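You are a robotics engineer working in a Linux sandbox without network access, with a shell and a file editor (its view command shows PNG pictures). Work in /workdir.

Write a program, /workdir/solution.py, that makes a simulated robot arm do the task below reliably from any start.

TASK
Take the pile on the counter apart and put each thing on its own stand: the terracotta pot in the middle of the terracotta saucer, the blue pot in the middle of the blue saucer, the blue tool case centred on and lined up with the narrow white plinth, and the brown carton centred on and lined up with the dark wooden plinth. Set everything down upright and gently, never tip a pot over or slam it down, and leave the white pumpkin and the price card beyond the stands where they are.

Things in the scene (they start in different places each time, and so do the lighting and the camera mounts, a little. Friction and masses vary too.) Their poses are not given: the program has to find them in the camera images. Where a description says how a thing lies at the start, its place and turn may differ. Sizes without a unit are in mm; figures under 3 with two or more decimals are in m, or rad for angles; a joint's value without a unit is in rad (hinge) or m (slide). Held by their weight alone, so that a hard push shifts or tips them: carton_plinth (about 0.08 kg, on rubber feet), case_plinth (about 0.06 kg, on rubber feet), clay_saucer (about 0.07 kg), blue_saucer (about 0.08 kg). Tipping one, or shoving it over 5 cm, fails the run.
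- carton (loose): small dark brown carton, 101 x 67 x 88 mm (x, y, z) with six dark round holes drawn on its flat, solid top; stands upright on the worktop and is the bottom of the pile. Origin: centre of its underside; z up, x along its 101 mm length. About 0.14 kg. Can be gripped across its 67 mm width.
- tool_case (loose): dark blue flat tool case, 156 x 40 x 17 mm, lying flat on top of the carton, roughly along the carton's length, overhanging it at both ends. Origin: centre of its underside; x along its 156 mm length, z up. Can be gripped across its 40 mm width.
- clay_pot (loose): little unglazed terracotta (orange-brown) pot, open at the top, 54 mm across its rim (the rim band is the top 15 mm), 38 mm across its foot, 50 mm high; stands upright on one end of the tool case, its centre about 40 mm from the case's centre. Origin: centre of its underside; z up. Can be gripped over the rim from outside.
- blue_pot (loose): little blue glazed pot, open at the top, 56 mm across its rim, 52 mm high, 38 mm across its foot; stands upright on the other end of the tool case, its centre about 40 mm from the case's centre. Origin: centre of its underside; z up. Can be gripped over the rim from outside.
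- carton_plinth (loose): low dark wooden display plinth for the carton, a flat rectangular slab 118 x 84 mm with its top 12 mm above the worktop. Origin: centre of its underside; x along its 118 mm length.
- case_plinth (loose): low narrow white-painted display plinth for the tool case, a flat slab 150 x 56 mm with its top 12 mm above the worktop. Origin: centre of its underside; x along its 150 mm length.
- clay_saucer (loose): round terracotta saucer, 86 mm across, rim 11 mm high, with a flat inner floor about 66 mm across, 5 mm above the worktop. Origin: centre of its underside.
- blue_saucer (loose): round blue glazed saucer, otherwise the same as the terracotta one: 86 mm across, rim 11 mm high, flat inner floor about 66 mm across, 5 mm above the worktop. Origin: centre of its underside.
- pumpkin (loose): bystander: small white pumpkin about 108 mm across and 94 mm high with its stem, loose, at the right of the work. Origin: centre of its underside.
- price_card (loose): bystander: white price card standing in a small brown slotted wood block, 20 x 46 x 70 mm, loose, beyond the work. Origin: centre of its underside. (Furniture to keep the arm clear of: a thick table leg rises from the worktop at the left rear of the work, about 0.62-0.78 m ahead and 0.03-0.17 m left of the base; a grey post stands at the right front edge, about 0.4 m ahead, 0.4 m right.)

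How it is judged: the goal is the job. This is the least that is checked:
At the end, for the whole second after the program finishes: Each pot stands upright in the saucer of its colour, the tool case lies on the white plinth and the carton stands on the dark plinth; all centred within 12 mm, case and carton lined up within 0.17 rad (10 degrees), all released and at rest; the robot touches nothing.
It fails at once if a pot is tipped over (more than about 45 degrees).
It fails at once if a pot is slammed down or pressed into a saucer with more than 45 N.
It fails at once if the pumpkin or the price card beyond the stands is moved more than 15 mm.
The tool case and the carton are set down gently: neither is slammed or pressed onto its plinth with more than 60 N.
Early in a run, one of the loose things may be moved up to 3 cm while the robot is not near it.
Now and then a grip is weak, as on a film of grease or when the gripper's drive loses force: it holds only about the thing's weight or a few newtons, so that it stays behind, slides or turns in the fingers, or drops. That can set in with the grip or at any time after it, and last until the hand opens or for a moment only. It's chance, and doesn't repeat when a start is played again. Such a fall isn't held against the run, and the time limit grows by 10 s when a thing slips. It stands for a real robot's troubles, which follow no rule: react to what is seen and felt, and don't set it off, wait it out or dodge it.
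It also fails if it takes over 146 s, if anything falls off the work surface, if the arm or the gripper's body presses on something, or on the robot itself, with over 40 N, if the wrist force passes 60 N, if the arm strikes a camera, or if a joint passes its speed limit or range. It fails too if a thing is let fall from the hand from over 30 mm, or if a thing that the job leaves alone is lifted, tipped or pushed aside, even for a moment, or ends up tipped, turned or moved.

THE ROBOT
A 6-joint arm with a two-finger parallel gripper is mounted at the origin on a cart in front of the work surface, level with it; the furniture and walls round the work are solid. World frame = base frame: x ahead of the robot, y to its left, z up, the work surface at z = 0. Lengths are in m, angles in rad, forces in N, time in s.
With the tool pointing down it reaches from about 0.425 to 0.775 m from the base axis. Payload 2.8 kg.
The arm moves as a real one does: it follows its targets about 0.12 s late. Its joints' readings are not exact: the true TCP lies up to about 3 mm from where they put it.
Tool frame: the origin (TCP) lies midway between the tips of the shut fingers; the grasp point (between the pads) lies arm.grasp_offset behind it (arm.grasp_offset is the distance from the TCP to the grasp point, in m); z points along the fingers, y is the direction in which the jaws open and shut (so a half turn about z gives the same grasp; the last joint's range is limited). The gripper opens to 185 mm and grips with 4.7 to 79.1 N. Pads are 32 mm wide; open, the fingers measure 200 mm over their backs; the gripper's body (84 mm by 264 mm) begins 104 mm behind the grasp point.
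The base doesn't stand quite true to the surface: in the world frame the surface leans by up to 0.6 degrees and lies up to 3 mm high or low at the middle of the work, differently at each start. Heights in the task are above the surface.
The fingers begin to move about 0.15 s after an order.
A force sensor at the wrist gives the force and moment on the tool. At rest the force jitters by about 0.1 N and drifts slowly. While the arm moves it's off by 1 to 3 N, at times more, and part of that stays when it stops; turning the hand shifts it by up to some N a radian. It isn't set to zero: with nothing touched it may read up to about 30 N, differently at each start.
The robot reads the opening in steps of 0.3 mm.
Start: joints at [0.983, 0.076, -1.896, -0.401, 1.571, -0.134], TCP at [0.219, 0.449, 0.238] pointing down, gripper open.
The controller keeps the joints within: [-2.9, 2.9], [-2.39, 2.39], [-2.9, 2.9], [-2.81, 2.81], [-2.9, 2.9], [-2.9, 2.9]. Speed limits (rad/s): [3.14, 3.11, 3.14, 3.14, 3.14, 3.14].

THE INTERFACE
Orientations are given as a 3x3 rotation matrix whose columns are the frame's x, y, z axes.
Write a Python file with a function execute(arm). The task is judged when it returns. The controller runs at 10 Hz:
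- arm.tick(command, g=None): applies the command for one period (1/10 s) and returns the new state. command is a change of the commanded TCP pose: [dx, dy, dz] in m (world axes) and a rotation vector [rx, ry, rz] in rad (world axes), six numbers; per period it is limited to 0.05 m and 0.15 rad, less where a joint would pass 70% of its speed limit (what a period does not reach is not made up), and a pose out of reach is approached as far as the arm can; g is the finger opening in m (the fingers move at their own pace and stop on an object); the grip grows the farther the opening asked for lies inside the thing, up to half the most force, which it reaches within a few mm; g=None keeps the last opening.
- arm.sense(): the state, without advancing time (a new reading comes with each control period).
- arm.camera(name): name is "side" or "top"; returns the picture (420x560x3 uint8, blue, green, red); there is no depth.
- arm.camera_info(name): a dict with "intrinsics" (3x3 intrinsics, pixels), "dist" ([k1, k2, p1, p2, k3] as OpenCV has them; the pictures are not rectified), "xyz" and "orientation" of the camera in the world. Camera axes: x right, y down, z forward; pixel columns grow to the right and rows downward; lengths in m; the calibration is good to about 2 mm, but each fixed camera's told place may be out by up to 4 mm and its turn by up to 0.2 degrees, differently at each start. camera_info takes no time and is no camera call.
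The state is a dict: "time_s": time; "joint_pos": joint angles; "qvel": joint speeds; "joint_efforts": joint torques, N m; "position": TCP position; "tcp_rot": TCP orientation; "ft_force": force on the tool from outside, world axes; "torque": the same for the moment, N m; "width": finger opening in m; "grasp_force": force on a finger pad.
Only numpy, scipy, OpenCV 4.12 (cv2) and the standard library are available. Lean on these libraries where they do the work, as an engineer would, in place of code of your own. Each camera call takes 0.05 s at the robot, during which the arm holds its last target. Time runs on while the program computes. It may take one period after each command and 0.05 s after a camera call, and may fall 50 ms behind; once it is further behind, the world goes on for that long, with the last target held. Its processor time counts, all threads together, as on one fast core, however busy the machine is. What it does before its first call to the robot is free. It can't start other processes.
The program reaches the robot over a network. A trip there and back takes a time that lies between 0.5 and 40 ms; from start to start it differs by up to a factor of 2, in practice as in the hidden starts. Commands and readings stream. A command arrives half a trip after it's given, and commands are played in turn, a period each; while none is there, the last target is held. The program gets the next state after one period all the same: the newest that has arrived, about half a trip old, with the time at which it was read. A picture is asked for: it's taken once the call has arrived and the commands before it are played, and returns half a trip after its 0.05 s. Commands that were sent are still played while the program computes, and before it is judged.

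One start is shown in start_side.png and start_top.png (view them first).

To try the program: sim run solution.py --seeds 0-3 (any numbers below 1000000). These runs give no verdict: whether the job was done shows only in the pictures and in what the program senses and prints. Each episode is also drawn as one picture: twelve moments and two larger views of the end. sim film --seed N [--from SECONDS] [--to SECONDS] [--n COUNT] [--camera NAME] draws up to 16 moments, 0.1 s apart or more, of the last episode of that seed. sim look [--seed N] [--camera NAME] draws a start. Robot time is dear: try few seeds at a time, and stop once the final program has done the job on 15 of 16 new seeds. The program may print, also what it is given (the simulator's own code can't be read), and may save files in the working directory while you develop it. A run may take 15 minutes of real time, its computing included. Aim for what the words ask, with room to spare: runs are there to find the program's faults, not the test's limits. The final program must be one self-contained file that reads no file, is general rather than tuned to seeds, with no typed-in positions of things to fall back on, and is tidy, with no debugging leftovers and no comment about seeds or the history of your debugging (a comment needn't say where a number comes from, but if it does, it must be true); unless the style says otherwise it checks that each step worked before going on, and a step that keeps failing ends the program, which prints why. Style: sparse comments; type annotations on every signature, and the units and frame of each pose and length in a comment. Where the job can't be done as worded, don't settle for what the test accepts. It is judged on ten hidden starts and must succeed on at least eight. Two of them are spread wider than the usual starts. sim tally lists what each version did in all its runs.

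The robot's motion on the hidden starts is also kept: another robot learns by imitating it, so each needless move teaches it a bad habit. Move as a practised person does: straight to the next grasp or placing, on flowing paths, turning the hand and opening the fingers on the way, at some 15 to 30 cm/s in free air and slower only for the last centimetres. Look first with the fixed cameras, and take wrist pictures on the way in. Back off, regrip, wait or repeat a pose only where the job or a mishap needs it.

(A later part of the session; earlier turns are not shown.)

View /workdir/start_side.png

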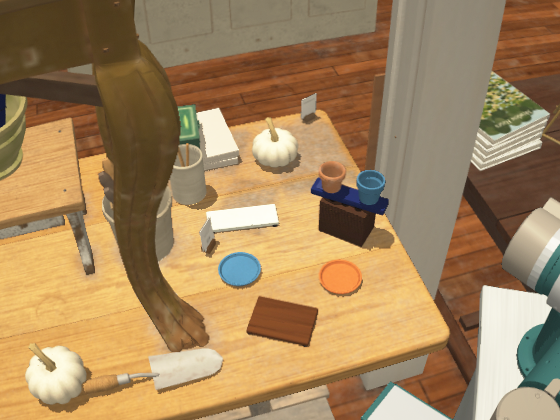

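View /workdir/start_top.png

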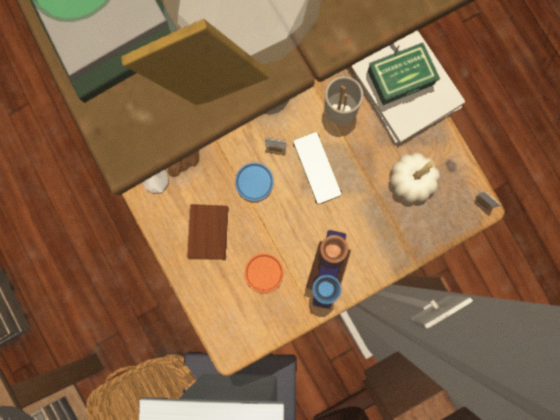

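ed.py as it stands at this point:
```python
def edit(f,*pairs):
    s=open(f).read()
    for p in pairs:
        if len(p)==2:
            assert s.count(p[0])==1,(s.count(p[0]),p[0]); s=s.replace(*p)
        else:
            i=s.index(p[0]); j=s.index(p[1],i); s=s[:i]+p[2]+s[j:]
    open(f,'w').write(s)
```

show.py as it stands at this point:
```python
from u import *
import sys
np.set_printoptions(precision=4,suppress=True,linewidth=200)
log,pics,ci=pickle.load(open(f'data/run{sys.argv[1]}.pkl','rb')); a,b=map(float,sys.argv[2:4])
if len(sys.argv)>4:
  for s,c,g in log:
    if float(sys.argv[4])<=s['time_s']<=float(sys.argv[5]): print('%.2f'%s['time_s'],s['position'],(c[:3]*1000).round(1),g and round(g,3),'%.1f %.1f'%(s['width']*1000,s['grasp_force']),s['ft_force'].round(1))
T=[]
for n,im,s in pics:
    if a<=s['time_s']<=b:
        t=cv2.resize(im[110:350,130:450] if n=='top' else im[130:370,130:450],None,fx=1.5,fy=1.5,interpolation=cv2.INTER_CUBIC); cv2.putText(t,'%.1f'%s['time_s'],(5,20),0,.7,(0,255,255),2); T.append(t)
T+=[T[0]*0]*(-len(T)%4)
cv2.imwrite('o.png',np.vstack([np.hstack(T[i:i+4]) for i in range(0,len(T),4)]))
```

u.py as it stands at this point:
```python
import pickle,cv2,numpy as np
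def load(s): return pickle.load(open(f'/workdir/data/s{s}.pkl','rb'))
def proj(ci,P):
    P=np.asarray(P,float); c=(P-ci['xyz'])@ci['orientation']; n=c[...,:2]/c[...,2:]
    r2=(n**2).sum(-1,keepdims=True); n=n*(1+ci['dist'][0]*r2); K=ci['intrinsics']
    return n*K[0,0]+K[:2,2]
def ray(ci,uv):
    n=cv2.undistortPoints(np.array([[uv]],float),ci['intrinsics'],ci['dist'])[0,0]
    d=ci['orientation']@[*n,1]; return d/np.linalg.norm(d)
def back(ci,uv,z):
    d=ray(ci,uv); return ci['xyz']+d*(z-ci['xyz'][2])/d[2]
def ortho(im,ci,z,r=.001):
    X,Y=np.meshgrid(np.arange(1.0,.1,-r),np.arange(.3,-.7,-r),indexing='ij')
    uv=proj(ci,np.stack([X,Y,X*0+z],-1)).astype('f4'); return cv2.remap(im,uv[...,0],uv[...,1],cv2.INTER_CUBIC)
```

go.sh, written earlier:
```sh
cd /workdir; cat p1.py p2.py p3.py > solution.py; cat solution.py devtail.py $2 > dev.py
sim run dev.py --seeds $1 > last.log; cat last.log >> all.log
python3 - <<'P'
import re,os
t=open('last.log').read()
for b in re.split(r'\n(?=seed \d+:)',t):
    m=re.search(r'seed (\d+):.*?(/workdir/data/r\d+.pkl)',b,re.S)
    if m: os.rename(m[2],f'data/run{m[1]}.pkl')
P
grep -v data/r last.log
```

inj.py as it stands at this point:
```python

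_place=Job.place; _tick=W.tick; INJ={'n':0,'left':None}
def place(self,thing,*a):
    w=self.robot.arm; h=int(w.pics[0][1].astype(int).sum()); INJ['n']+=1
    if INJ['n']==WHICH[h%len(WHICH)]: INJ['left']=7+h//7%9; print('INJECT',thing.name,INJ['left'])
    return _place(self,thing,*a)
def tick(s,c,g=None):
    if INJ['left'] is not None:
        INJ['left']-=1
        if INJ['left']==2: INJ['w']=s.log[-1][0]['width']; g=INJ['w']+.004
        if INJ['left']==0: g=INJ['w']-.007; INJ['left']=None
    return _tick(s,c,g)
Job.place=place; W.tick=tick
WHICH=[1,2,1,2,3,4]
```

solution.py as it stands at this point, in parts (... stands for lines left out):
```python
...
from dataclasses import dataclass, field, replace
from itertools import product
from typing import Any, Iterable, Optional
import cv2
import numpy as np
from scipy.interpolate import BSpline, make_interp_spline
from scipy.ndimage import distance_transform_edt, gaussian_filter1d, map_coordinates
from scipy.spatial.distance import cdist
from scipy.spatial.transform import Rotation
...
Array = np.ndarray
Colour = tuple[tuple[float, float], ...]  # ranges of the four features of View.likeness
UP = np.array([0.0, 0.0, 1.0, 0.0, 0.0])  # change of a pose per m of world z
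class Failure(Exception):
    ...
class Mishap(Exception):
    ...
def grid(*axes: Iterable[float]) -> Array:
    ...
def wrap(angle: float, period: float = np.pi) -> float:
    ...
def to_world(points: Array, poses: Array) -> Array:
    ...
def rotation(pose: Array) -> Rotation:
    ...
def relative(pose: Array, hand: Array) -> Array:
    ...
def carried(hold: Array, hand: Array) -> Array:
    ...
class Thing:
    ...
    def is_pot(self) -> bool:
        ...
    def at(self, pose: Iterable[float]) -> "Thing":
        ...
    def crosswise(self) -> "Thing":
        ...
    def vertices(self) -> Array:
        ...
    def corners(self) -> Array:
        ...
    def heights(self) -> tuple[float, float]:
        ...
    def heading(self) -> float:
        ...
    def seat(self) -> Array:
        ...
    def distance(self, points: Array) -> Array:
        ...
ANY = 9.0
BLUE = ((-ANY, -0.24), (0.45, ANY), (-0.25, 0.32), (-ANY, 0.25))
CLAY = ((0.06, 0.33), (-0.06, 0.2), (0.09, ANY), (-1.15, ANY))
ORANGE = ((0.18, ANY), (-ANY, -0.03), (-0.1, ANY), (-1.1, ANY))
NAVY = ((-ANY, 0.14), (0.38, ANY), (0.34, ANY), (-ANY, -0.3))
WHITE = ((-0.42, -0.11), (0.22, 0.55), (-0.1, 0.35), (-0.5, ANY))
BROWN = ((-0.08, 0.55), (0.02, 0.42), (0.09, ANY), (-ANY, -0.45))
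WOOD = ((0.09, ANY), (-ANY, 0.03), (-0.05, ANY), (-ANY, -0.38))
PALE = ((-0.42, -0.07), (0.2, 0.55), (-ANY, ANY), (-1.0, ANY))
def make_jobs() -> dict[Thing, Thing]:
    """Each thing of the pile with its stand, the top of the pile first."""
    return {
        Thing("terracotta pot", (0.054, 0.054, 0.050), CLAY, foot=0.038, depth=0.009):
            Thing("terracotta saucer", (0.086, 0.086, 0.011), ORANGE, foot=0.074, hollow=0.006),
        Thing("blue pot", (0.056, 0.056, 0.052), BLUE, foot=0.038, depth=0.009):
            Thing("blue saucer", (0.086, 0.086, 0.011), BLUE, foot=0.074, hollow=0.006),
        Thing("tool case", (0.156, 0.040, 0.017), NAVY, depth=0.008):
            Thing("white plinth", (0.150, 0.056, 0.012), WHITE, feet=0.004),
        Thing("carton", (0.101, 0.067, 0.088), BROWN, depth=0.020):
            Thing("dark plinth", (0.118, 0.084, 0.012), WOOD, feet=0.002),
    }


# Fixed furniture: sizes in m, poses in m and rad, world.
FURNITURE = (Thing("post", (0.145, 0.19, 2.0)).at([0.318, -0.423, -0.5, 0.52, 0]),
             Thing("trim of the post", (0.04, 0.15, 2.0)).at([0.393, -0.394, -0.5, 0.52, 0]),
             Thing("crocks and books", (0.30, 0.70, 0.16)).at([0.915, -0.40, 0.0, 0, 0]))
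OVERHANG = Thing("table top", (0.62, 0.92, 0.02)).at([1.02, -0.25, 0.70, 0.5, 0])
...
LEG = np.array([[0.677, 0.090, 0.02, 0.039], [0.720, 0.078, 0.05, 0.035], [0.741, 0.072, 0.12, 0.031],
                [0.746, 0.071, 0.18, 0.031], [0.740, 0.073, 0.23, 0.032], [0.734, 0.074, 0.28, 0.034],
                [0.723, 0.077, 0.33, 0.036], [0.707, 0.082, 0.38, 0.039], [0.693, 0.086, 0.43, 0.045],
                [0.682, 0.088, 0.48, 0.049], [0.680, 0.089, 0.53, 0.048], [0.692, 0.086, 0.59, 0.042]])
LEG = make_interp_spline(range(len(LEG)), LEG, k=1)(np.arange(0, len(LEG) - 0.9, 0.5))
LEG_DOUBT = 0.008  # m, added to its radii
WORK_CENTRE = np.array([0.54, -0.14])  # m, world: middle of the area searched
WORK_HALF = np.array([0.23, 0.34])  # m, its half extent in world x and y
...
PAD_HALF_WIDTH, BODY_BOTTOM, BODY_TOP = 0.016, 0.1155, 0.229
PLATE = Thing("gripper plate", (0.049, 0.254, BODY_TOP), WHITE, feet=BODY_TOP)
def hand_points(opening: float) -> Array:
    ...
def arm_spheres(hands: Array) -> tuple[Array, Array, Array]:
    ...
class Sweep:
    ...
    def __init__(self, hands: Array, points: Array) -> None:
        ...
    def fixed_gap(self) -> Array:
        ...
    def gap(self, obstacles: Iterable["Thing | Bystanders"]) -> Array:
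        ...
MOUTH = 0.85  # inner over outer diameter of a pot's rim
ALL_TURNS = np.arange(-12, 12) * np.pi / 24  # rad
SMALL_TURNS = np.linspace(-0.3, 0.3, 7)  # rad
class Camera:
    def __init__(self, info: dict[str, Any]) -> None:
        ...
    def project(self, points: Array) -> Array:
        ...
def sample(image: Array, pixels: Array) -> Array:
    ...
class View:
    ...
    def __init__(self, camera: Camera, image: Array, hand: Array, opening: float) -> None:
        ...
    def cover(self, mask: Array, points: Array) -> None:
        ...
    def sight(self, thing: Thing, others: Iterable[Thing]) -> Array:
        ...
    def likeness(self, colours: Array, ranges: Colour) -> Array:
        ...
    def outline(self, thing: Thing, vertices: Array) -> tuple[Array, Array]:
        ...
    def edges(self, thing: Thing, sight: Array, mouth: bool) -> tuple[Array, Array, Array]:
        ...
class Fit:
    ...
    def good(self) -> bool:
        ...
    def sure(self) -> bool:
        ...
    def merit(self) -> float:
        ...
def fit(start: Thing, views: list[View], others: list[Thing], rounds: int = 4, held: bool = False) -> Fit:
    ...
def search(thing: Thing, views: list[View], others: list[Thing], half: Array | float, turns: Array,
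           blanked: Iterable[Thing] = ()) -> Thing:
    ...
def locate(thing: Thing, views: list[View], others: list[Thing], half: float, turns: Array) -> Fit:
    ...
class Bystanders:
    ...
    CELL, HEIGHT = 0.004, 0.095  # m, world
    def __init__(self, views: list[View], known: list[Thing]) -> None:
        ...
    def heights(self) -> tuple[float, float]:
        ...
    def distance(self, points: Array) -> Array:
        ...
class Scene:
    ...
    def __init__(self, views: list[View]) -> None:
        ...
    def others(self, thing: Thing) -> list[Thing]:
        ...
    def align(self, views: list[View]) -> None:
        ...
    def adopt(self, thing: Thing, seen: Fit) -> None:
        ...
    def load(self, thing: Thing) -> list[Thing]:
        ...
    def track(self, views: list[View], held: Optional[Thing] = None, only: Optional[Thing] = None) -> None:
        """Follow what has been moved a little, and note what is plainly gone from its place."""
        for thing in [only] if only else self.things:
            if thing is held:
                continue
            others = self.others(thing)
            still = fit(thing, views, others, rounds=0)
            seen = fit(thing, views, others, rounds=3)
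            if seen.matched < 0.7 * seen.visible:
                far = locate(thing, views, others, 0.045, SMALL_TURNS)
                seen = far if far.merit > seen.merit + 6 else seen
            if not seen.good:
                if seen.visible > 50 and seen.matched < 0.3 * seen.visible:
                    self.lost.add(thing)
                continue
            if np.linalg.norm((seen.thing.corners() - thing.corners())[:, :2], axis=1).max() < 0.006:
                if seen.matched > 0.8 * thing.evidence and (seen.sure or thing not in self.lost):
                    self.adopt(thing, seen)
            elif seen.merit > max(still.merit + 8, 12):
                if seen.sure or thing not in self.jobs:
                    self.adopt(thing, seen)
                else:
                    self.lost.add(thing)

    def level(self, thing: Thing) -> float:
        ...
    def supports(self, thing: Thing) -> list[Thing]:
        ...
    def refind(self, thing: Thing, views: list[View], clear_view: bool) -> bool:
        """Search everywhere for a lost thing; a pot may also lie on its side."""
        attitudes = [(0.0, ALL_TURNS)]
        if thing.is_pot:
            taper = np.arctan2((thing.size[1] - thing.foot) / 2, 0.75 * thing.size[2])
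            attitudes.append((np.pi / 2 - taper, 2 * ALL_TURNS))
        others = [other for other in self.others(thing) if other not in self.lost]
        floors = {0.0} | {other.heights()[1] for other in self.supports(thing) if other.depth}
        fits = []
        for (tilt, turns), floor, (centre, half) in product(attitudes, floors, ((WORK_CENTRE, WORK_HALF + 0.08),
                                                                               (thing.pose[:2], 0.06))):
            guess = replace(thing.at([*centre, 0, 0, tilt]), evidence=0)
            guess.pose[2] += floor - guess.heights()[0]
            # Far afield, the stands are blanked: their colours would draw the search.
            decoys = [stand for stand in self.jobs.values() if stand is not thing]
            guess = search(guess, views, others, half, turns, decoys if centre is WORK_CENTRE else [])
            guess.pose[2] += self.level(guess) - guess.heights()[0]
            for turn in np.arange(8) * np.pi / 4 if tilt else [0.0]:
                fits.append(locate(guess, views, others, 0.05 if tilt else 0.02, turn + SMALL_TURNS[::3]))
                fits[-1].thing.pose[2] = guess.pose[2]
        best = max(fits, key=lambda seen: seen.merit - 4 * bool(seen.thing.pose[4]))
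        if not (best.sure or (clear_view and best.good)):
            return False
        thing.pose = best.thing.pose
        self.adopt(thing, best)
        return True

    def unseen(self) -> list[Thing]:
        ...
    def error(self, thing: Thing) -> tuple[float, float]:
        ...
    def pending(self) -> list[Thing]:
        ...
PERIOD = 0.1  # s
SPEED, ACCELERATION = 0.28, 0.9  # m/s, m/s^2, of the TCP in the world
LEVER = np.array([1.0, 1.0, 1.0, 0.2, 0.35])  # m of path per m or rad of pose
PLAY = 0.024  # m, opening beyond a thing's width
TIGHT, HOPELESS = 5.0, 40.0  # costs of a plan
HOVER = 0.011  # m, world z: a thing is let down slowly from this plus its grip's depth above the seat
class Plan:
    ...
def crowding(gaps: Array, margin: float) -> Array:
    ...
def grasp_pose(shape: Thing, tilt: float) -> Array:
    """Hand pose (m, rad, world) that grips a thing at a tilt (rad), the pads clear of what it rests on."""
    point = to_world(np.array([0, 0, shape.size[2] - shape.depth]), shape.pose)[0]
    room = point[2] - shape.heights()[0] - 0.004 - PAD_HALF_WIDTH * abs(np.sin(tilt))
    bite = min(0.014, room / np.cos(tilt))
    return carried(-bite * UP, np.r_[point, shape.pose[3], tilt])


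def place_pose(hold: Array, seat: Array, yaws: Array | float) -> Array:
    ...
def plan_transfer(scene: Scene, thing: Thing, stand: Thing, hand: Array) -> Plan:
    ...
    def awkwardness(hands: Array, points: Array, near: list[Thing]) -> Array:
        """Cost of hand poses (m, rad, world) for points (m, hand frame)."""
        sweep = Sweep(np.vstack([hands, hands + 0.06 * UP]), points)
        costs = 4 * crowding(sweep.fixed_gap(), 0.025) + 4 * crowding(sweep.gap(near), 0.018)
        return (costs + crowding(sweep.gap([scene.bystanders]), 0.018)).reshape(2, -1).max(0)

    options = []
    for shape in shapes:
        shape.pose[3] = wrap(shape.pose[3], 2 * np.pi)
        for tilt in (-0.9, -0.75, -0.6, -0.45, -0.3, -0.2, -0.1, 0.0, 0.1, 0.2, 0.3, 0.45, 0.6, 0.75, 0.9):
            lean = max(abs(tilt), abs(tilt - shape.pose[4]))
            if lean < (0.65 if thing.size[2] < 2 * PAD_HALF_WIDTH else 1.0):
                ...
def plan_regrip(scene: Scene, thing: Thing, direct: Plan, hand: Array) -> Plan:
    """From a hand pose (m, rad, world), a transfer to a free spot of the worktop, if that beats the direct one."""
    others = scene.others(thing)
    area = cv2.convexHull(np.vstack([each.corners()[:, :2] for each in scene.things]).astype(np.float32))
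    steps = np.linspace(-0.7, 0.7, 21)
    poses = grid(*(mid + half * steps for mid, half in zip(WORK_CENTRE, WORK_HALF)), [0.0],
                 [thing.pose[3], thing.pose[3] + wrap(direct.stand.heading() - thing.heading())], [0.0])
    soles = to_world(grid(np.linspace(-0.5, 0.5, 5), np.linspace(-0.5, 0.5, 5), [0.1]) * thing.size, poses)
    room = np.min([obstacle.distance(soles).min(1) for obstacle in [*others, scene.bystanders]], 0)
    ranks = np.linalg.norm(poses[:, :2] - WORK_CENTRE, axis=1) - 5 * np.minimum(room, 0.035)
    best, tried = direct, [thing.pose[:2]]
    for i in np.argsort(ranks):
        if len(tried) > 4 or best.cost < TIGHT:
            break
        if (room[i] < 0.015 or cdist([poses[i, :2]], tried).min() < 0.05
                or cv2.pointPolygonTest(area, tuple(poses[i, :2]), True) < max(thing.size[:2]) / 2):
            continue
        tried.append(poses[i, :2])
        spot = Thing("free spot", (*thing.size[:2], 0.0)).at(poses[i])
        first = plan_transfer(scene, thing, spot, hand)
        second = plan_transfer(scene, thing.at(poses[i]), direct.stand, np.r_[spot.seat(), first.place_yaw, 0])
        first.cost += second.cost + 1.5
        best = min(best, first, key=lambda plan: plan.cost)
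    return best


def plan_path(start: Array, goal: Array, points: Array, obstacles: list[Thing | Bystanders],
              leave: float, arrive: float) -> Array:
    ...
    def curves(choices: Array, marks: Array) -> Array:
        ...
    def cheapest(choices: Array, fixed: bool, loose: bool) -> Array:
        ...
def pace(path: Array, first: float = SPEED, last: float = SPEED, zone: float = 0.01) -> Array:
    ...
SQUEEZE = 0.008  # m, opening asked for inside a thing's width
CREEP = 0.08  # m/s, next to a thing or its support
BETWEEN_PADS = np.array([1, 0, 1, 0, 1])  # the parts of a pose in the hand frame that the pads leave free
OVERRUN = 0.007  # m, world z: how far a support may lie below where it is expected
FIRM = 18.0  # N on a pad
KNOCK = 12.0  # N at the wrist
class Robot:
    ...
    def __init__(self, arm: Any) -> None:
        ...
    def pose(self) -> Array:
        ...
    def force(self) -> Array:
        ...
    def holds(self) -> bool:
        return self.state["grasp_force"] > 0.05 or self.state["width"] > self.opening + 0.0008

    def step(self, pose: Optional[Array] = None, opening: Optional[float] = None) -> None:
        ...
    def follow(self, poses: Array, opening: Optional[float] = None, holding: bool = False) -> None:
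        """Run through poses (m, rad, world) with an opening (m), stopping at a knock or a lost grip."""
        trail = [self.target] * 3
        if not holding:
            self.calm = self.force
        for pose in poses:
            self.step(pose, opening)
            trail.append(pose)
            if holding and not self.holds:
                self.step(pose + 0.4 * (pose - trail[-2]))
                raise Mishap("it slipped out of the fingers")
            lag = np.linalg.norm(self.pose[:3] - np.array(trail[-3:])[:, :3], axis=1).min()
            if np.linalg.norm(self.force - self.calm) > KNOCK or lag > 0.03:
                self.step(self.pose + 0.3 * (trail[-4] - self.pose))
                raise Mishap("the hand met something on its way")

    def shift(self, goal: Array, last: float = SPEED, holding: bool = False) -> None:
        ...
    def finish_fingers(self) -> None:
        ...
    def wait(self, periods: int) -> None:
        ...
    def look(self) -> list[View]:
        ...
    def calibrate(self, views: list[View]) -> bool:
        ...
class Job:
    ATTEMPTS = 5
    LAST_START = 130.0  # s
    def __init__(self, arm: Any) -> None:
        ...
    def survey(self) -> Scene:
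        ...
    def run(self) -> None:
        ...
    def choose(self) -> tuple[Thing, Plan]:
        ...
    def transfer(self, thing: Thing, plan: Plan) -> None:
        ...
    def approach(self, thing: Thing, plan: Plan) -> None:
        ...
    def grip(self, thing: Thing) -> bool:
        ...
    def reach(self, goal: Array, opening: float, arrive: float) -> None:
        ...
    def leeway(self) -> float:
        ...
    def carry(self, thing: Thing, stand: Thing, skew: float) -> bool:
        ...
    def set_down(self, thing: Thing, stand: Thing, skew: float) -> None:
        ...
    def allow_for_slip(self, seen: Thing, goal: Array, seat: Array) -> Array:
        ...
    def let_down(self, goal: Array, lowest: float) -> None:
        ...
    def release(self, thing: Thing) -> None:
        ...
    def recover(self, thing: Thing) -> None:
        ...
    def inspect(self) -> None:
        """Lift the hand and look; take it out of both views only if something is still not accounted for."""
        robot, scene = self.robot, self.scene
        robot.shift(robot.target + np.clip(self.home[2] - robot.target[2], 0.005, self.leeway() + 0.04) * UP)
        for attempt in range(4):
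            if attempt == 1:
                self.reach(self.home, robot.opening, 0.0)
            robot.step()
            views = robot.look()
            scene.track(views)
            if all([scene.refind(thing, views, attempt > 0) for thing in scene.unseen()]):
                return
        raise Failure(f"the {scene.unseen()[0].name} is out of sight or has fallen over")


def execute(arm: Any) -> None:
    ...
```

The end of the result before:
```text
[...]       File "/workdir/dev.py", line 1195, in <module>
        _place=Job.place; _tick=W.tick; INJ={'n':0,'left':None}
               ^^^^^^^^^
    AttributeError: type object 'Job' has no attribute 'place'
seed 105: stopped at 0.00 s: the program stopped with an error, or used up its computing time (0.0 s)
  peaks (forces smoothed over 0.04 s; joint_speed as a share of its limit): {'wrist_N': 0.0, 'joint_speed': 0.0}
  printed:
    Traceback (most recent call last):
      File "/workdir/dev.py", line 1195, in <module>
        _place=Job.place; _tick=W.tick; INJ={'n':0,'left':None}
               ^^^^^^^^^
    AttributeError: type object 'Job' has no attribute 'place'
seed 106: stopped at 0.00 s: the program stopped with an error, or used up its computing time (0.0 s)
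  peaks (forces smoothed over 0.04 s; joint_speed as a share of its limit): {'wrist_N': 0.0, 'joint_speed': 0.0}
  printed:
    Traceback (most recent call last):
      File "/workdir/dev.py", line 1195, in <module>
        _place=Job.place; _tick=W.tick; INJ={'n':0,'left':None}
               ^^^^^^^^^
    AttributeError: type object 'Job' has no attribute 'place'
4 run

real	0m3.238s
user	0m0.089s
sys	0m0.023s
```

```bash
cd /workdir; sed -i 's/Job.place/Job.carry/g' inj.py; python3 - <<'E'
from ed import edit
edit('p1.py',('Thing("crocks and books", (0.30, 0.70, 0.16)).at([0.915, -0.40, 0.0, 0, 0]))','''Thing("large crock", (0.15, 0.15, 0.165), foot=0.15).at([0.855, -0.115, 0, 0, 0]),
             Thing("tools in it", (0.09, 0.09, 0.25), foot=0.09).at([0.875, -0.11, 0, 0, 0]),
             Thing("small crock", (0.095, 0.095, 0.155), foot=0.095).at([0.81, -0.287, 0, 0, 0]),
             Thing("books", (0.19, 0.18, 0.11)).at([0.85, -0.43, 0, 0.52, 0]))'''))
edit('p3.py',("True) < max(thing.size[:2]) / 2","True) < 0.03"),("len(tried) > 4","len(tried) > 6"),("np.linspace(-0.7, 0.7, 21)","np.linspace(-0.7, 0.7, 31)"))
E
cat p1.py p2.py p3.py > solution.py; OMP_NUM_THREADS=1 python3 tp.py "[0,12,13,23,32,44,54,59]" .010;  time bash go.sh 101,102,105,106 inj.py
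```

```text
 0 tool case      c3.1 [ 0.64 -0.02  1.23] [ 0.47 -0.01  1.37] whit tilt -0.00 w156 legA  33 legB  48 postA  25 postB  51 reach  69 ends 25 path 25
 0 carton         c1.8 [ 0.64 -0.02  1.27] [ 0.49 -0.27 -1.33] dark tilt -0.30 w101 legA 116 legB  67 postA  98 postB  22 reach  69 ends 22 path 22
12 tool case      c2.7 [0.51 0.09 0.26] [ 0.53 -0.33  0.12] whit tilt -0.20 w40 legA 137 legB 122 postA  10 postB  21 reach  72 ends 10 path 10
12 carton         c2.2 [ 0.52  0.09 -1.37] [ 0.69 -0.06 -1.7 ] dark tilt -0.10 w101 legA  32 legB  24 postA  10 postB  14 reach 104 ends 10 path 10
23 tool case      c5.1 [ 0.44 -0.23  1.22] [ 0.62 -0.24  1.57] free tilt 0.10 w156 legA 156 legB 104 postA  49 postB  20 reach  84 ends 20 path 20
32 carton         c4.0 [ 0.62 -0.1   1.72] [ 0.53 -0.34 -1.37] dark tilt -0.75 w101 legA 164 legB 115 postA   3 postB  14 reach  44 ends 14 path 3
44 carton         c3.1 [ 0.54 -0.32  0.29] [ 0.54 -0.11  0.01] free tilt 0.45 w67 legA 113 legB  38 postA  25 postB  76 reach  96 ends 25 path 25
54 carton         c1.7 [ 0.48 -0.22  1.7 ] [ 0.66 -0.04  1.45] dark tilt -0.00 w101 legA  54 legB  56 postA  81 postB  16 reach  46 ends 16 path 16
59 carton         c2.8 [ 0.59 -0.07  0.36] [ 0.55 -0.22  0.38] free tilt -0.00 w67 legA 104 legB  96 postA  41 postB  62 reach  60 ends 41 path 41
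[[0.076 0.045]
 [0.277 0.095]
 [2.243 0.357]]
seed 101: ran (17.69 s, 2.1 s of it while the program computed)
  peaks (forces smoothed over 0.04 s; joint_speed as a share of its limit): {'wrist_N': 9.13, 'joint_speed': 0.33}
  printed:
    0.0 pick terracotta pot cost 0.1 [ 0.701 -0.13   0.132  0.2    0.   ] w 0.054 terracotta saucer
    4.5 calib True [ 0.8 -0.9  2.4]
    4.5 track [('white plinth', [-24.0, -16.0, -2.0], 172)] 
    INJECT terracotta pot 14
    terracotta pot: it slipped out of the fingers
    7.9 RECOVER
    8.4 track [('terracotta saucer', [7.0, 9.0, 0.0], 43)] LOST terracotta pot
    9.5 track [] LOST terracotta pot
    9.5 refind terracotta pot True [ 0.559 -0.163  0.019  0.556  1.361] 66
    9.5 pick blue pot cost 0.0 [ 0.627 -0.157  0.134  0.     0.   ] w 0.056 blue saucer
    15.5   down [ 0.517 -0.129  0.036  0.    -0.004] G 40 dz 3.9 Fmax 4.8
    Stopped: the arm has no room to move the tool case
seed 102: ran (31.93 s, 1.52 s of it while the program computed)
  peaks (forces smoothed over 0.04 s; joint_speed as a share of its limit): {'wrist_N': 58.71, 'joint_speed': 0.4}
  printed:
    0.0 pick blue pot cost 0.1 [ 0.643 -0.237  0.134  0.2    0.   ] w 0.056 blue saucer
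    4.3 calib True [ 3.3 -2.6  0.8]
    4.3 track [('dark plinth', [-26.0, -5.0, 12.0], 71)] 
    5.6 track [('dark plinth', [5.0, 1.0, -20.0], 110)] 
    9.5   down [ 0.402 -0.156  0.035  0.2   -0.003] G 40 dz 1.2 Fmax 6.7
    9.8 pick terracotta pot cost 0.2 [ 0.565 -0.262  0.132  0.2    0.1  ] w 0.054 terracotta saucer
    terracotta pot: the grip is weak, gripping again
    17.3   down [0.431 0.02  0.033 0.2   0.099] G 40 dz 2.3 Fmax 12.7
    17.6 pick tool case cost 0.1 [ 0.605 -0.249  0.092  0.267  0.   ] w 0.04 white plinth
    24.0   down [ 0.584 -0.028  0.017  0.009 -0.003] G 40 dz 0.9 Fmax 4.0
    24.3 pick carton cost 2.5 [ 0.601 -0.248  0.054  0.269  0.2  ] w 0.067 dark plinth
    27.0 track [('tool case', [-0.0, -3.0, 21.0], 136)] 
    INJECT carton 15
    carton: it slipped out of the fingers
    29.3 RECOVER
    29.7   down [ 0.446 -0.3    0.068  0.138  0.197] G 16 dz 30.9 Fmax 29.2
    30.0 track [] LOST carton dark plinth
    Stopped: the hand met something on its way
seed 105: ran (66.91 s, 9.26 s of it while the program computed)
  peaks (forces smoothed over 0.04 s; joint_speed as a share of its limit): {'wrist_N': 6.39, 'joint_speed': 0.23}
  printed:
    0.0 pick terracotta pot cost 0.2 [ 0.612  0.028  0.132  0.2   -0.1  ] w 0.054 terracotta saucer
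    3.6 calib True [ 3.2 -0.5 -2. ]
    3.6 track [('terracotta saucer', [-3.0, -16.0, 0.0], 113)] 
    INJECT terracotta pot 8
    terracotta pot: it slipped out of the fingers
    6.5 RECOVER
    7.0 track [] LOST terracotta pot
    8.1 track [] LOST terracotta pot
    8.1 refind terracotta pot False [ 0.57 -0.12  0.    0.2   0.  ] 0
    8.1 LOOKOUT
    13.1 track [('terracotta pot', [42.0, 14.0, 0.0], 91)] 
    13.1 pick terracotta pot cost 0.2 [ 0.612 -0.106  0.027 -0.6    0.   ] w 0.054 terracotta saucer
    terracotta pot: the fingers missed it
    19.0 RECOVER
    19.5 track [] LOST terracotta pot
    20.8 track [] LOST terracotta pot
    20.8 refind terracotta pot False [ 0.612 -0.106  0.    -0.6    0.   ] 0
    20.8 LOOKOUT
    26.2 pick terracotta pot cost 0.2 [ 0.612 -0.106  0.027 -0.6    0.   ] w 0.054 terracotta saucer
    terracotta pot: the fingers missed it
    32.2 RECOVER
    32.7 track [] LOST terracotta pot
    33.9 track [] LOST terracotta pot
    33.9 refind terracotta pot False [ 0.612 -0.106  0.    -0.6    0.   ] 0
    33.9 LOOKOUT
    39.3 pick terracotta pot cost 0.2 [ 0.612 -0.106  0.027 -0.6    0.   ] w 0.054 terracotta saucer
    terracotta pot: the fingers missed it
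    45.2 RECOVER
    45.8 track [] LOST terracotta pot
    47.0 track [] LOST terracotta pot
    47.0 refind terracotta pot False [ 0.612 -0.106  0.    -0.6    0.   ] 0
    47.0 LOOKOUT
    52.3 pick terracotta pot cost 0.2 [ 0.612 -0.106  0.027 -0.6    0.   ] w 0.054 terracotta saucer
    terracotta pot: the fingers missed it
    58.3 RECOVER
    58.8 track [] LOST terracotta pot
    60.0 track [] LOST terracotta pot
    60.0 refind terracotta pot False [ 0.612 -0.106  0.    -0.6    0.   ] 0
    60.0 LOOKOUT
    Stopped: the terracotta pot is not on its stand after 5 tries
seed 106: ran (41.23 s, 4.28 s of it while the program computed)
  peaks (forces smoothed over 0.04 s; joint_speed as a share of its limit): {'wrist_N': 11.3, 'joint_speed': 0.48}
  printed:
    0.0 pick terracotta pot cost 0.1 [ 0.577 -0.239  0.132  0.2    0.   ] w 0.054 terracotta saucer
    4.3 calib True [ 0.4 -2.2  0.8]
    4.3 track [('terracotta saucer', [6.0, -23.0, 0.0], 95)] 
    terracotta pot: the grip is weak, gripping again
    10.2   down [ 0.526 -0.083  0.033  0.2   -0.001] G 40 dz 1.3 Fmax 6.7
    10.5 pick blue pot cost 0.4 [ 0.654 -0.242  0.134  0.2    0.2  ] w 0.056 blue saucer
    INJECT blue pot 7
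    17.7   down [ 0.449 -0.303  0.036  0.4    0.197] G 0 dz -5.5 Fmax 0.6
    18.0 pick tool case cost 0.5 [ 0.617 -0.24   0.095 -0.051 -0.2  ] w 0.04 white plinth
    24.6   down [ 0.467 -0.156  0.021 -0.162 -0.204] G 40 dz -0.6 Fmax 7.3
    24.9 pick carton cost 0.0 [ 0.618 -0.238  0.054  0.032  0.   ] w 0.067 dark plinth
    31.4   down [ 0.684 -0.128  0.068 -0.094 -0.004] G 40 dz 0.5 Fmax 3.6
    33.0 refind blue pot False [ 0.451 -0.302  0.005  0.4    0.   ] 0
    33.0 LOOKOUT
    38.4 refind blue pot True [ 0.465 -0.311  0.024  2.3    1.344] 46
    Stopped: the arm has no room to move the blue pot
seed 101 drawn, picture: /workdir/pics/film_101_101.png
seed 102 drawn, picture: /workdir/pics/film_101_102.png
seed 105 drawn, picture: /workdir/pics/film_101_105.png
seed 106 drawn, picture: /workdir/pics/film_101_106.png
4 run

real	4m14.397s
user	0m0.093s
sys	0m0.015s
```

```bash
cd /workdir; python3 show.py 102 0 1 28.8 30.9; python3 show.py 106 0 1 13.3 15.2; python3 show.py 105 0 1 18.5 19.1; python3 - <<'E'
from u import *
T=[]
for sd,p,ts in((105,(.612,-.106),(13.2,26.2)),(106,(.449,-.303),(16,18,24.9,38.4)),(101,(.56,-.16),(15.8,)),(102,(.446,-.3),(30,))):
    log,pics,ci=pickle.load(open(f'data/run{sd}.pkl','rb'))
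    for t in ts:
      for n in('top','side'):
        _,im,s=min([q for q in pics if q[0]==n],key=lambda q:abs(q[2]['time_s']-t)); c=proj(ci[n],[*p,.02]).astype(int)
        T.append(cv2.resize(im[c[1]-45:c[1]+45,c[0]-45:c[0]+45],None,fx=4,fy=4,interpolation=cv2.INTER_CUBIC))
cv2.imwrite('z.png',np.vstack([np.hstack(T[i:i+4]) for i in range(0,16,4)]))
E
```

View /workdir/z.png

```text
28.87 [ 0.4545 -0.2872  0.1157] [-4.8 -5.3 -3.7] 0.059 69.4 0.0 [ 5.2 -5.5 -0.8]
28.97 [ 0.4477 -0.2946  0.1134] [-1.  -1.1 -6.2] None 67.4 0.0 [ 5.4 -6.  -0.9]
29.07 [ 0.4452 -0.2973  0.1091] [-0. -0. -4.] None 59.9 0.0 [ 5.9 -4.8 -0.9]
29.17 [ 0.4439 -0.2969  0.1028] [-0.   0.  -0.8] None 58.8 0.0 [ 6.2 -4.8 -0.9]
29.27 [ 0.4435 -0.2966  0.0995] [ 0.   0.  -0.3] None 58.8 0.0 [ 6.  -4.1 -1.6]
29.37 [ 0.4437 -0.2968  0.099 ] [0. 0. 0.] None 58.8 1.0 [ 5.  -3.3  0.7]
29.47 [ 0.4438 -0.2969  0.099 ] [0. 0. 0.] None 58.8 0.9 [ 5.  -3.2  0.6]
29.57 [ 0.444  -0.297   0.0989] [ 0.   0.  -3.5] None 58.8 2.5 [ 3.7 -2.   3.9]
29.67 [ 0.4447 -0.2976  0.0979] [ 0.   0.  -3.5] None 58.8 15.6 [-3.7  5.1 29.8]
29.77 [ 0.4459 -0.2985  0.0974] [0.  0.  0.8] 0.091 58.8 25.5 [-13.9  11.9  50.3]
29.87 [ 0.446  -0.2993  0.0974] [0. 0. 0.] None 61.2 17.6 [-4.5 -0.5 34.1]
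29.97 [ 0.4462 -0.3014  0.098 ] [0. 0. 0.] None 76.3 18.1 [-0.3 -6.6 35.3]
30.32 [ 0.4462 -0.3015  0.098 ] [-0.   0.   0.7] None 91.0 18.5 [ 0.4 -4.  36. ]
30.42 [ 0.4462 -0.3015  0.098 ] [0.  0.  3.9] None 91.0 18.5 [ 0.2 -3.9 36.1]
30.52 [ 0.4452 -0.3001  0.098 ] [0.  0.  9.6] None 91.0 10.1 [ 9.3 -3.5 19.1]
30.62 [ 0.4426 -0.2978  0.0996] [ 1.5 -1.8 -9.6] None 91.0 0.0 [ 5.3 -4.1 -0.6]
13.46 [ 0.6538 -0.2393  0.135 ] [0. 0. 0.] None 55.7 39.5 [ 0.6 -0.8  3.6]
13.56 [ 0.6539 -0.2393  0.135 ] [0.  0.  0.8] None 55.7 39.5 [ 0.5 -0.8  4.4]
13.66 [ 0.6539 -0.2393  0.135 ] [ 0. -0.  4.] None 55.7 39.6 [ 0.5 -0.8  4.2]
13.76 [ 0.6529 -0.2389  0.135 ] [0. 0. 8.] None 55.7 39.5 [ 2.5 -2.   2.9]
13.86 [ 0.6508 -0.238   0.1378] [-1.   0.3  9.7] None 55.7 39.5 [ 1.4 -1.6 -2.3]
13.96 [ 0.6514 -0.2383  0.1487] [-5.5  1.6  6.4] 0.06 55.7 39.6 [ 1.9 -1.5 -0.1]
14.06 [ 0.65   -0.2381  0.1611] [-13.5   3.9   3.2] None 57.5 0.0 [ 3.3 -2.3  2.9]
14.16 [ 0.6395 -0.2353  0.1676] [-20.9   5.8   1.4] 0.049 59.5 0.0 [ 2.8 -2.5  1.8]
14.26 [ 0.6212 -0.2303  0.1694] [-24.7   4.8   0.3] None 57.5 0.0 [ 2.  -2.6  0.3]
14.36 [ 0.598  -0.2255  0.1702] [-25.5  -0.7  -0. ] None 49.9 0.0 [ 2.  -0.4  1.3]
14.46 [ 0.5729 -0.2244  0.1706] [-24.6  -7.5  -0.1] None 48.9 0.0 [ 1.3 -0.4  1. ]
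14.56 [ 0.5481 -0.2295  0.1707] [-22.6 -12.9  -0.1] None 48.9 0.0 [ 0.8 -1.2  0.3]
14.66 [ 0.5249 -0.2404  0.1706] [-20.5 -16.   -1. ] None 48.9 0.0 [ 0.2 -0.8  1.1]
14.76 [ 0.5038 -0.2552  0.1698] [-18.1 -15.7  -4.5] None 48.9 0.0 [ 1.1 -0.6  1.1]
14.86 [ 0.4853 -0.271   0.1665] [-13.9 -12.3  -9.7] None 48.9 0.0 [-0.1 -2.3  2.8]
14.96 [ 0.4703 -0.2845  0.1587] [ -8.7  -7.7 -14.9] None 48.9 0.0 [ 0.6 -1.9  2. ]
15.06 [ 0.4602 -0.2942  0.1479] [ -4.   -3.5 -20.5] None 48.9 0.0 [ 0.5 -2.5  1.7]
15.16 [ 0.455  -0.2998  0.1305] [ -0.9  -0.8 -23.6] None 48.9 0.0 [-0.1 -1.9  1.4]
18.53 [ 0.6089 -0.1047  0.0298] [0. 0. 0.] 0.046 78.0 0.0 [3.  0.3 3.6]
18.63 [ 0.609  -0.1047  0.0298] [0. 0. 0.] None 76.6 0.0 [3.2 0.1 3.9]
18.94 [ 0.609  -0.1047  0.0298] [0. 0. 0.] None 46.2 0.0 [3.1 0.3 3.8]
19.04 [ 0.609  -0.1047  0.0298] [0. 0. 0.] None 46.2 0.0 [3.2 0.3 3.7]
```

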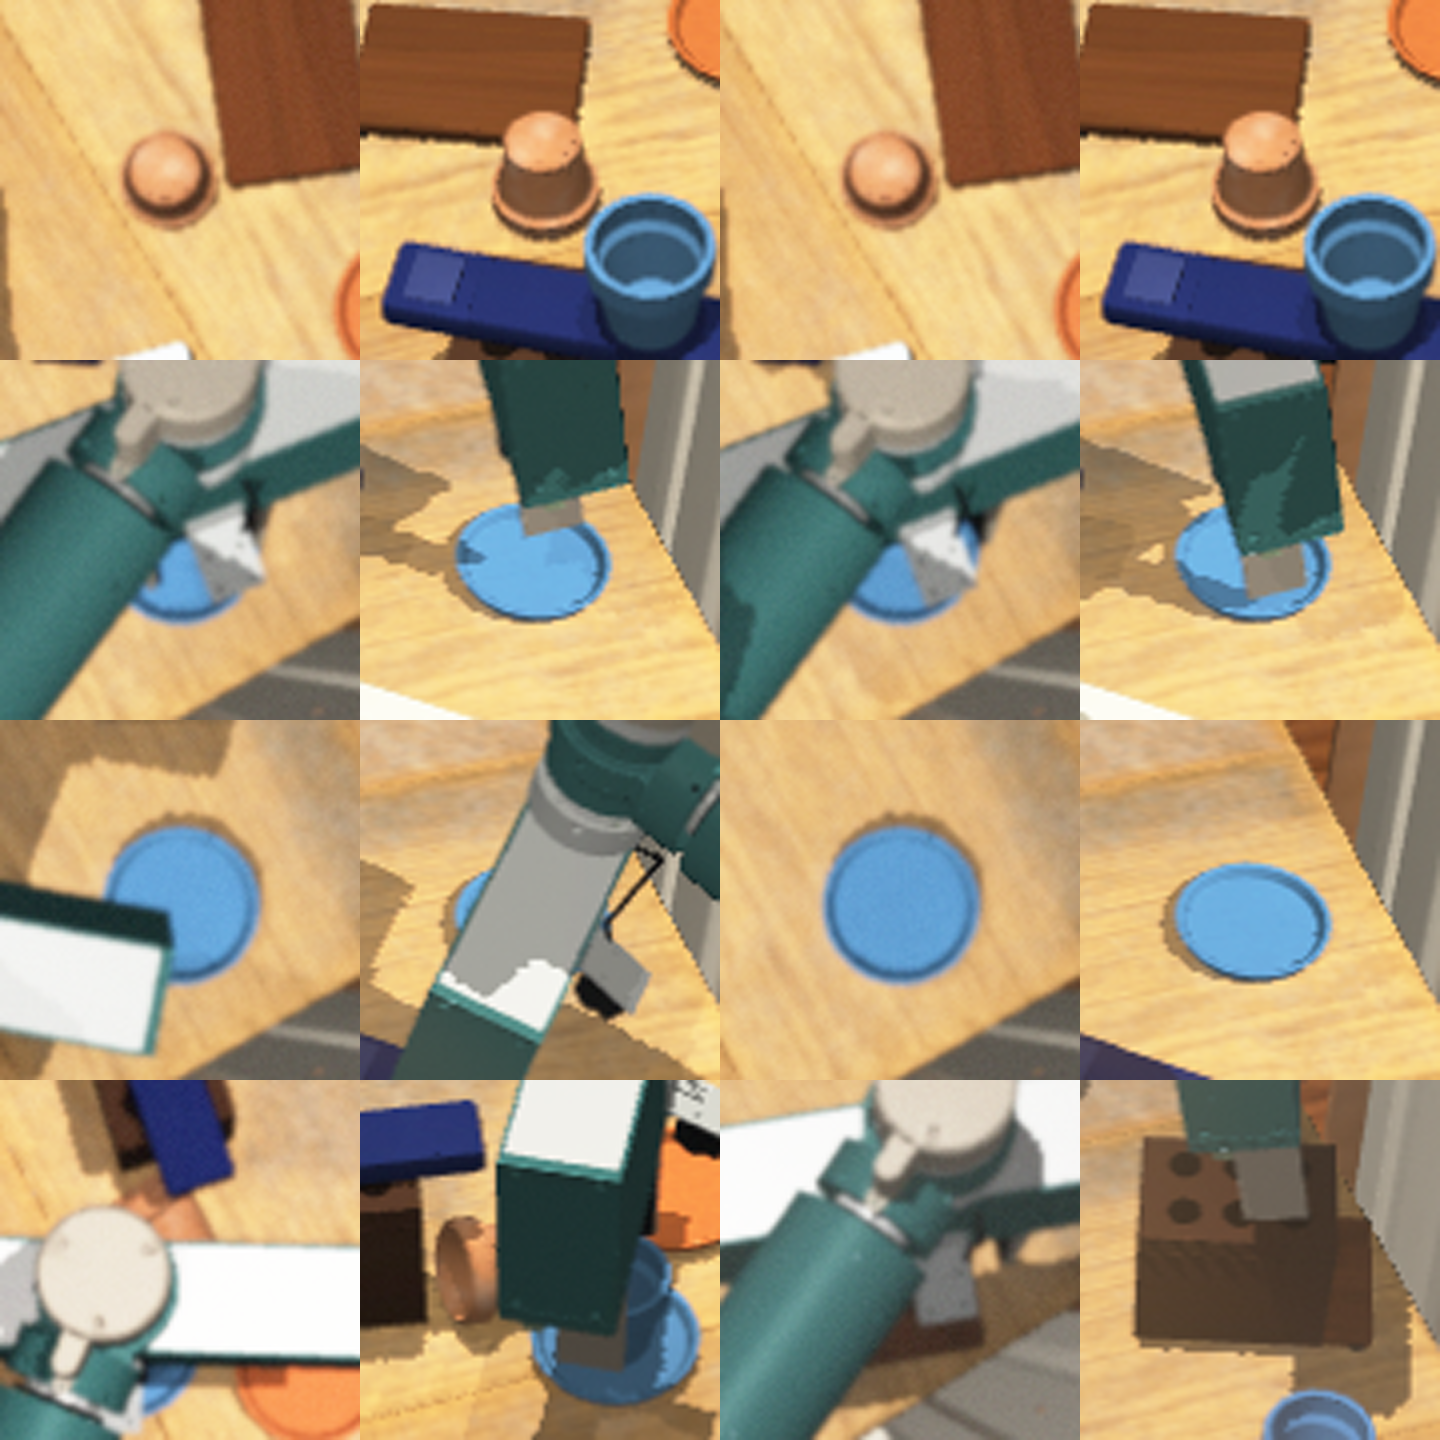

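```bash
cd /workdir; python3 - <<'E'
from ed import edit
edit('p3.py',('["grasp_force"] > 0.05 or self.state["width"] > self.opening + 0.0008','["grasp_force"] > 0.05 and self.state["width"] > self.opening + SQUEEZE / 4'),
("self.step(pose + 0.4 * (pose - trail[-2]))","self.step(np.maximum(pose, self.pose + 0.008 * UP) * UP + pose * (1 - UP))"),
("if lean < (0.65 if thing.size[2] < 2 * PAD_HALF_WIDTH else 1.0):","if lean < 1.0:"),
("    bite = min(0.014, room / np.cos(tilt))\n    return carried(-bite * UP, np.r_[point, shape.pose[3], tilt])\n",'''    bite = min(BITE, room / np.cos(tilt))
    if bite < BITE:
        # A thin thing is held by the pads' lower corners, so it is these that go to its middle.
        point[:2] -= PAD_HALF_WIDTH * np.sin(tilt) * np.array([np.cos(shape.pose[3]), np.sin(shape.pose[3])])
    return carried(-bite * UP, np.r_[point, shape.pose[3], tilt])
'''),("PLAY = ","BITE = 0.014  # m, hand z: how far the fingertips reach past the point gripped\nPLAY = "),
("is out of sight or has fallen over","is out of sight or lies in a way the arm cannot right"))
edit('p2.py',("            attitudes.append((np.pi / 2 - taper, 2 * ALL_TURNS))","            attitudes += [(np.pi / 2 - taper, 2 * ALL_TURNS), (np.pi, np.zeros(1))]"),
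("for turn in np.arange(8) * np.pi / 4 if tilt else [0.0]:","for turn in turns[::3] if tilt else [0.0]:"),
("        if not (best.sure or (clear_view and best.good)):","        if best.thing.pose[4] == np.pi or not (best.sure or (clear_view and best.good and not best.thing.pose[4])):"),
("a pot may also lie on its side.","a pot may also lie on its side, but not upside down."),
("                if seen.sure or thing not in self.jobs:","                if thing not in self.jobs or (seen.sure and thing not in self.lost):"))
edit('inj.py',("INJ['w']-.007","INJ['g']"),("    if INJ['left'] is not None:","    if g is not None: INJ['g']=g\n    if INJ['left'] is not None:"))
E
cat p1.py p2.py p3.py > solution.py; cat > fz.py <<'E'
from solution import *
from u import load
import pickle,sys,copy
from multiprocessing import Pool
np.set_printoptions(precision=2,suppress=True,linewidth=200)
H=np.array([.219,.449,.238,1.117,0])
def one(s):
    if s<100: d=load(s)
    else: l,p,ci=pickle.load(open(f'data/run{s}.pkl','rb')); d={n:(im,ci[n]) for n,im,_ in p[:2]}
    base=Scene([View(Camera(d[n][1]),d[n][0],H,.185) for n in('top','side')]); out=[]; st=[]
    for rep in range(2):
        sc=copy.deepcopy(base); rng=np.random.default_rng(s*9+rep); hand=H
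        for a in sc.jobs.values():
            t=rng.uniform(0,6.28); a.pose[:2]+=[-.024,-.016] if s==101 else .025*np.array([np.cos(t),np.sin(t)])
        n=0;worst=1
        while (p:=sc.pending()) and n<9:
            n+=1;P={a:plan_transfer(sc,a,sc.jobs[a],hand) for a in p if not sc.load(a)}
            if all(q.cost>=TIGHT for q in P.values()): P={a:plan_regrip(sc,a,q,hand) for a,q in P.items()}
            a=min(P,key=lambda a:P[a].cost); pl=P[a]; a.size,a.pose=pl.shape.size,pl.shape.pose; pts=hand_points(a.size[1]+PLAY)
            A=plan_path(hand,pl.pick,pts,sc.things+[sc.bystanders],.033,.03)
            hold=relative(a.pose,pl.pick); g=place_pose(hold,pl.stand.seat(),pl.place_yaw)[0]; p2=np.vstack([hand_points(a.size[1]),to_world(a.vertices(),hold)])
            B=plan_path(pl.pick,g+.02*UP,p2,sc.others(a)+[sc.bystanders],.016,.002)
            G=1000*np.array([Sweep(np.array([pl.pick,g]),pts).fixed_gap().min(),Sweep(A,pts).fixed_gap().min(),Sweep(B,pts).fixed_gap().min(),Sweep(A[35:-35],pts).gap(sc.things).min(),Sweep(B[35:],p2).gap(sc.others(a)).min(),Sweep(np.vstack([A,B,g]),pts).gap([sc.bystanders]).min()])
            worst=min(worst,G[:5].min()/1000)
            if G.min()<6 or pl.cost>10: out.append('%d.%d %s c%.1f %s %s %s w%d gaps %s'%(s,rep,a.name,pl.cost,pl.pick,g,pl.stand.name[:4],a.size[1]*1000,G.round()))
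            a.pose=np.r_[pl.stand.seat(),g[3],0]; hand=g
        st.append((n,worst))
    return out,st
R=Pool(4).map(one,[*range(64),100,101,102,103,104,105,106])
for o,_ in R: print(*o,sep='\n',end='\n' if o else '')
S=np.array([x for _,s in R for x in s]); print(len(S),'regrip',(S[:,0]>4).mean(),'gap<4mm',(S[:,1]<.004).mean())
E
time OMP_NUM_THREADS=1 python3 fz.py
```

```text
6.0 tool case c10.2 [ 0.61 -0.23  0.1   0.27 -0.45] [ 0.73 -0.02  0.02  0.31 -0.45] whit w40 gaps [21. 23. 16. 24. 20.  0.]
6.0 carton c0.3 [ 0.61 -0.23  0.05  0.26 -0.1 ] [ 0.47 -0.13  0.07  0.   -0.1 ] dark w67 gaps [33.  3. 33. 31. 20.  0.]
6.1 tool case c13.3 [ 0.6  -0.24  0.1  -1.3  -0.2 ] [ 0.7  -0.01  0.02  1.88 -0.2 ] whit w156 gaps [12. 33. 12. 24. 20.  0.]
6.1 carton c0.2 [ 0.6  -0.23  0.05  0.26  0.  ] [ 0.49 -0.09  0.07  0.   -0.  ] dark w67 gaps [41. 12. 41. 32. 20.  0.]
8.0 carton c0.3 [ 0.54 -0.28  0.05  0.1  -0.2 ] [ 0.58  0.01  0.07  0.02 -0.2 ] dark w67 gaps [32. 31. 32. 30. 20.  0.]
15.1 terracotta pot c2.8 [ 0.45 -0.    0.13  1.2  -0.45] [ 0.73 -0.03  0.03  0.4  -0.45] terr w54 gaps [20. 51. 19. 23. 14.  6.]
26.0 blue pot c0.1 [ 0.55 -0.22  0.13  0.4   0.  ] [ 0.61 -0.18  0.03  0.4  -0.  ] blue w56 gaps [38. 38. 38. 24. -1. 93.]
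40.0 tool case c2.2 [ 0.41 -0.22  0.09  0.93  0.  ] [ 0.45 -0.04  0.02  1.43 -0.  ] whit w156 gaps [26. 26. 26. 35. 20.  0.]
44.0 carton c13.4 [ 0.54 -0.32  0.06  0.29  0.45] [ 0.53 -0.11  0.06  0.01  0.45] free w67 gaps [26. 26. 26. 20. 35. 25.]
44.0 carton c11.2 [ 0.55 -0.11  0.06  0.01 -0.6 ] [ 0.72 -0.03  0.07  0.01 -0.6 ] dark w67 gaps [12. 31. 11. 21. 20.  0.]
48.0 terracotta pot c4.2 [ 0.58 -0.09  0.14 -1.2   0.9 ] [ 0.49 -0.44  0.04  0.4   0.9 ] terr w54 gaps [32. 22. 22. 23. 10.  6.]
48.0 tool case c0.2 [ 0.54 -0.1   0.09 -0.17  0.  ] [ 0.45 -0.19  0.02 -0.15 -0.  ] whit w40 gaps [21. 23. 21. 24. 20.  6.]
49.0 blue pot c10.9 [ 0.59 -0.02  0.14 -1.2   0.9 ] [ 0.48 -0.43  0.04  0.4   0.9 ] blue w56 gaps [26. 32. 23. 23. 14.  0.]
49.0 tool case c0.1 [ 0.56 -0.05  0.09  0.43  0.  ] [ 0.49  0.05  0.02  0.17 -0.  ] whit w40 gaps [86. 26. 88. 28. 20.  0.]
49.1 blue pot c8.1 [ 0.59 -0.02  0.14 -1.    0.75] [ 0.51 -0.44  0.04  0.4   0.75] blue w56 gaps [13. 25. 13. 24. 14.  2.]
49.1 tool case c0.1 [ 0.56 -0.05  0.09  0.43  0.  ] [ 0.53  0.08  0.02  0.17 -0.  ] whit w40 gaps [85. 13. 56. 27. 20.  2.]
50.0 tool case c3.6 [ 0.53 -0.09  0.1   0.38  0.2 ] [ 0.64 -0.34  0.02  0.05  0.2 ] whit w40 gaps [21. 38. 21. 35. 20.  4.]
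50.0 carton c0.2 [ 0.54 -0.08  0.05  0.37  0.1 ] [ 0.44 -0.24  0.07  0.13  0.1 ] dark w67 gaps [26. 20. 26. 30. 20.  0.]
50.1 tool case c3.5 [ 0.53 -0.09  0.1   0.38  0.2 ] [ 0.64 -0.33  0.02  0.05  0.2 ] whit w40 gaps [24. 39. 24. 35. 20.  4.]
50.1 carton c1.5 [ 0.53 -0.08  0.05  0.37  0.3 ] [ 0.43 -0.29  0.07  0.13  0.3 ] dark w67 gaps [13. 24. 13. 28. 20.  0.]
51.0 tool case c2.5 [ 0.51 -0.25  0.09  1.39  0.  ] [ 0.49 -0.05  0.02  1.85 -0.  ] whit w156 gaps [42.  4. 42. 34. 19.  8.]
56.0 tool case c2.8 [ 0.51  0.05  0.1  -1.09 -0.3 ] [ 0.58 -0.33  0.02 -1.41 -0.3 ] whit w156 gaps [23. 23. 23. 35. 20.  0.]
57.1 carton c0.1 [ 0.5  -0.13  0.05 -0.08  0.  ] [ 0.5  -0.23  0.07  0.23 -0.  ] dark w67 gaps [59. -3. 59. 32. 20.  0.]
62.1 tool case c18.4 [ 0.55 -0.25  0.1   0.05 -0.45] [ 0.69 -0.05  0.02 -0.18 -0.45] whit w40 gaps [ 4.  4.  4. 27. 20. 16.]
63.0 blue pot c4.6 [ 0.53 -0.27  0.14 -1.   -0.75] [ 0.71 -0.19  0.04 -0.8  -0.75] blue w56 gaps [22. 22. 22. 31. 14.  4.]
63.0 tool case c0.3 [ 0.56 -0.25  0.09  0.43  0.1 ] [ 0.41 -0.14  0.02  0.1   0.1 ] whit w40 gaps [32. 29. 32. 30. 20.  0.]
101.0 tool case c136.6 [ 0.67 -0.14  0.09  0.35 -0.1 ] [ 0.49 -0.37  0.02  0.21 -0.1 ] whit w40 gaps [-12.  66. -12.  20.  20.  22.]
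101.0 carton c0.5 [ 0.67 -0.14  0.05  0.3   0.  ] [ 0.45  0.    0.07  0.02 -0.  ] dark w67 gaps [ 29. -12.  29.  29.  20.   8.]
101.1 tool case c136.6 [ 0.67 -0.14  0.09  0.35 -0.1 ] [ 0.49 -0.37  0.02  0.21 -0.1 ] whit w40 gaps [-12.  66. -12.  20.  20.  22.]
101.1 carton c0.5 [ 0.67 -0.14  0.05  0.3   0.  ] [ 0.45  0.    0.07  0.02 -0.  ] dark w67 gaps [ 29. -12.  29.  29.  20.   8.]
103.1 tool case c4.8 [ 0.59 -0.09  0.09  0.32 -0.1 ] [ 0.47 -0.18  0.02  0.24 -0.1 ] whit w40 gaps [64. 82. 64. 23.  2. 88.]
106.1 blue pot c0.9 [ 0.65 -0.25  0.14  0.8   0.45] [ 0.42 -0.3   0.04  0.6   0.45] blue w56 gaps [31. 40. 31. 26. -2. 29.]
142 regrip 0.06338028169014084 gap<4mm 0.04929577464788732

real	0m40.869s
user	2m20.577s
sys	0m3.910s
```

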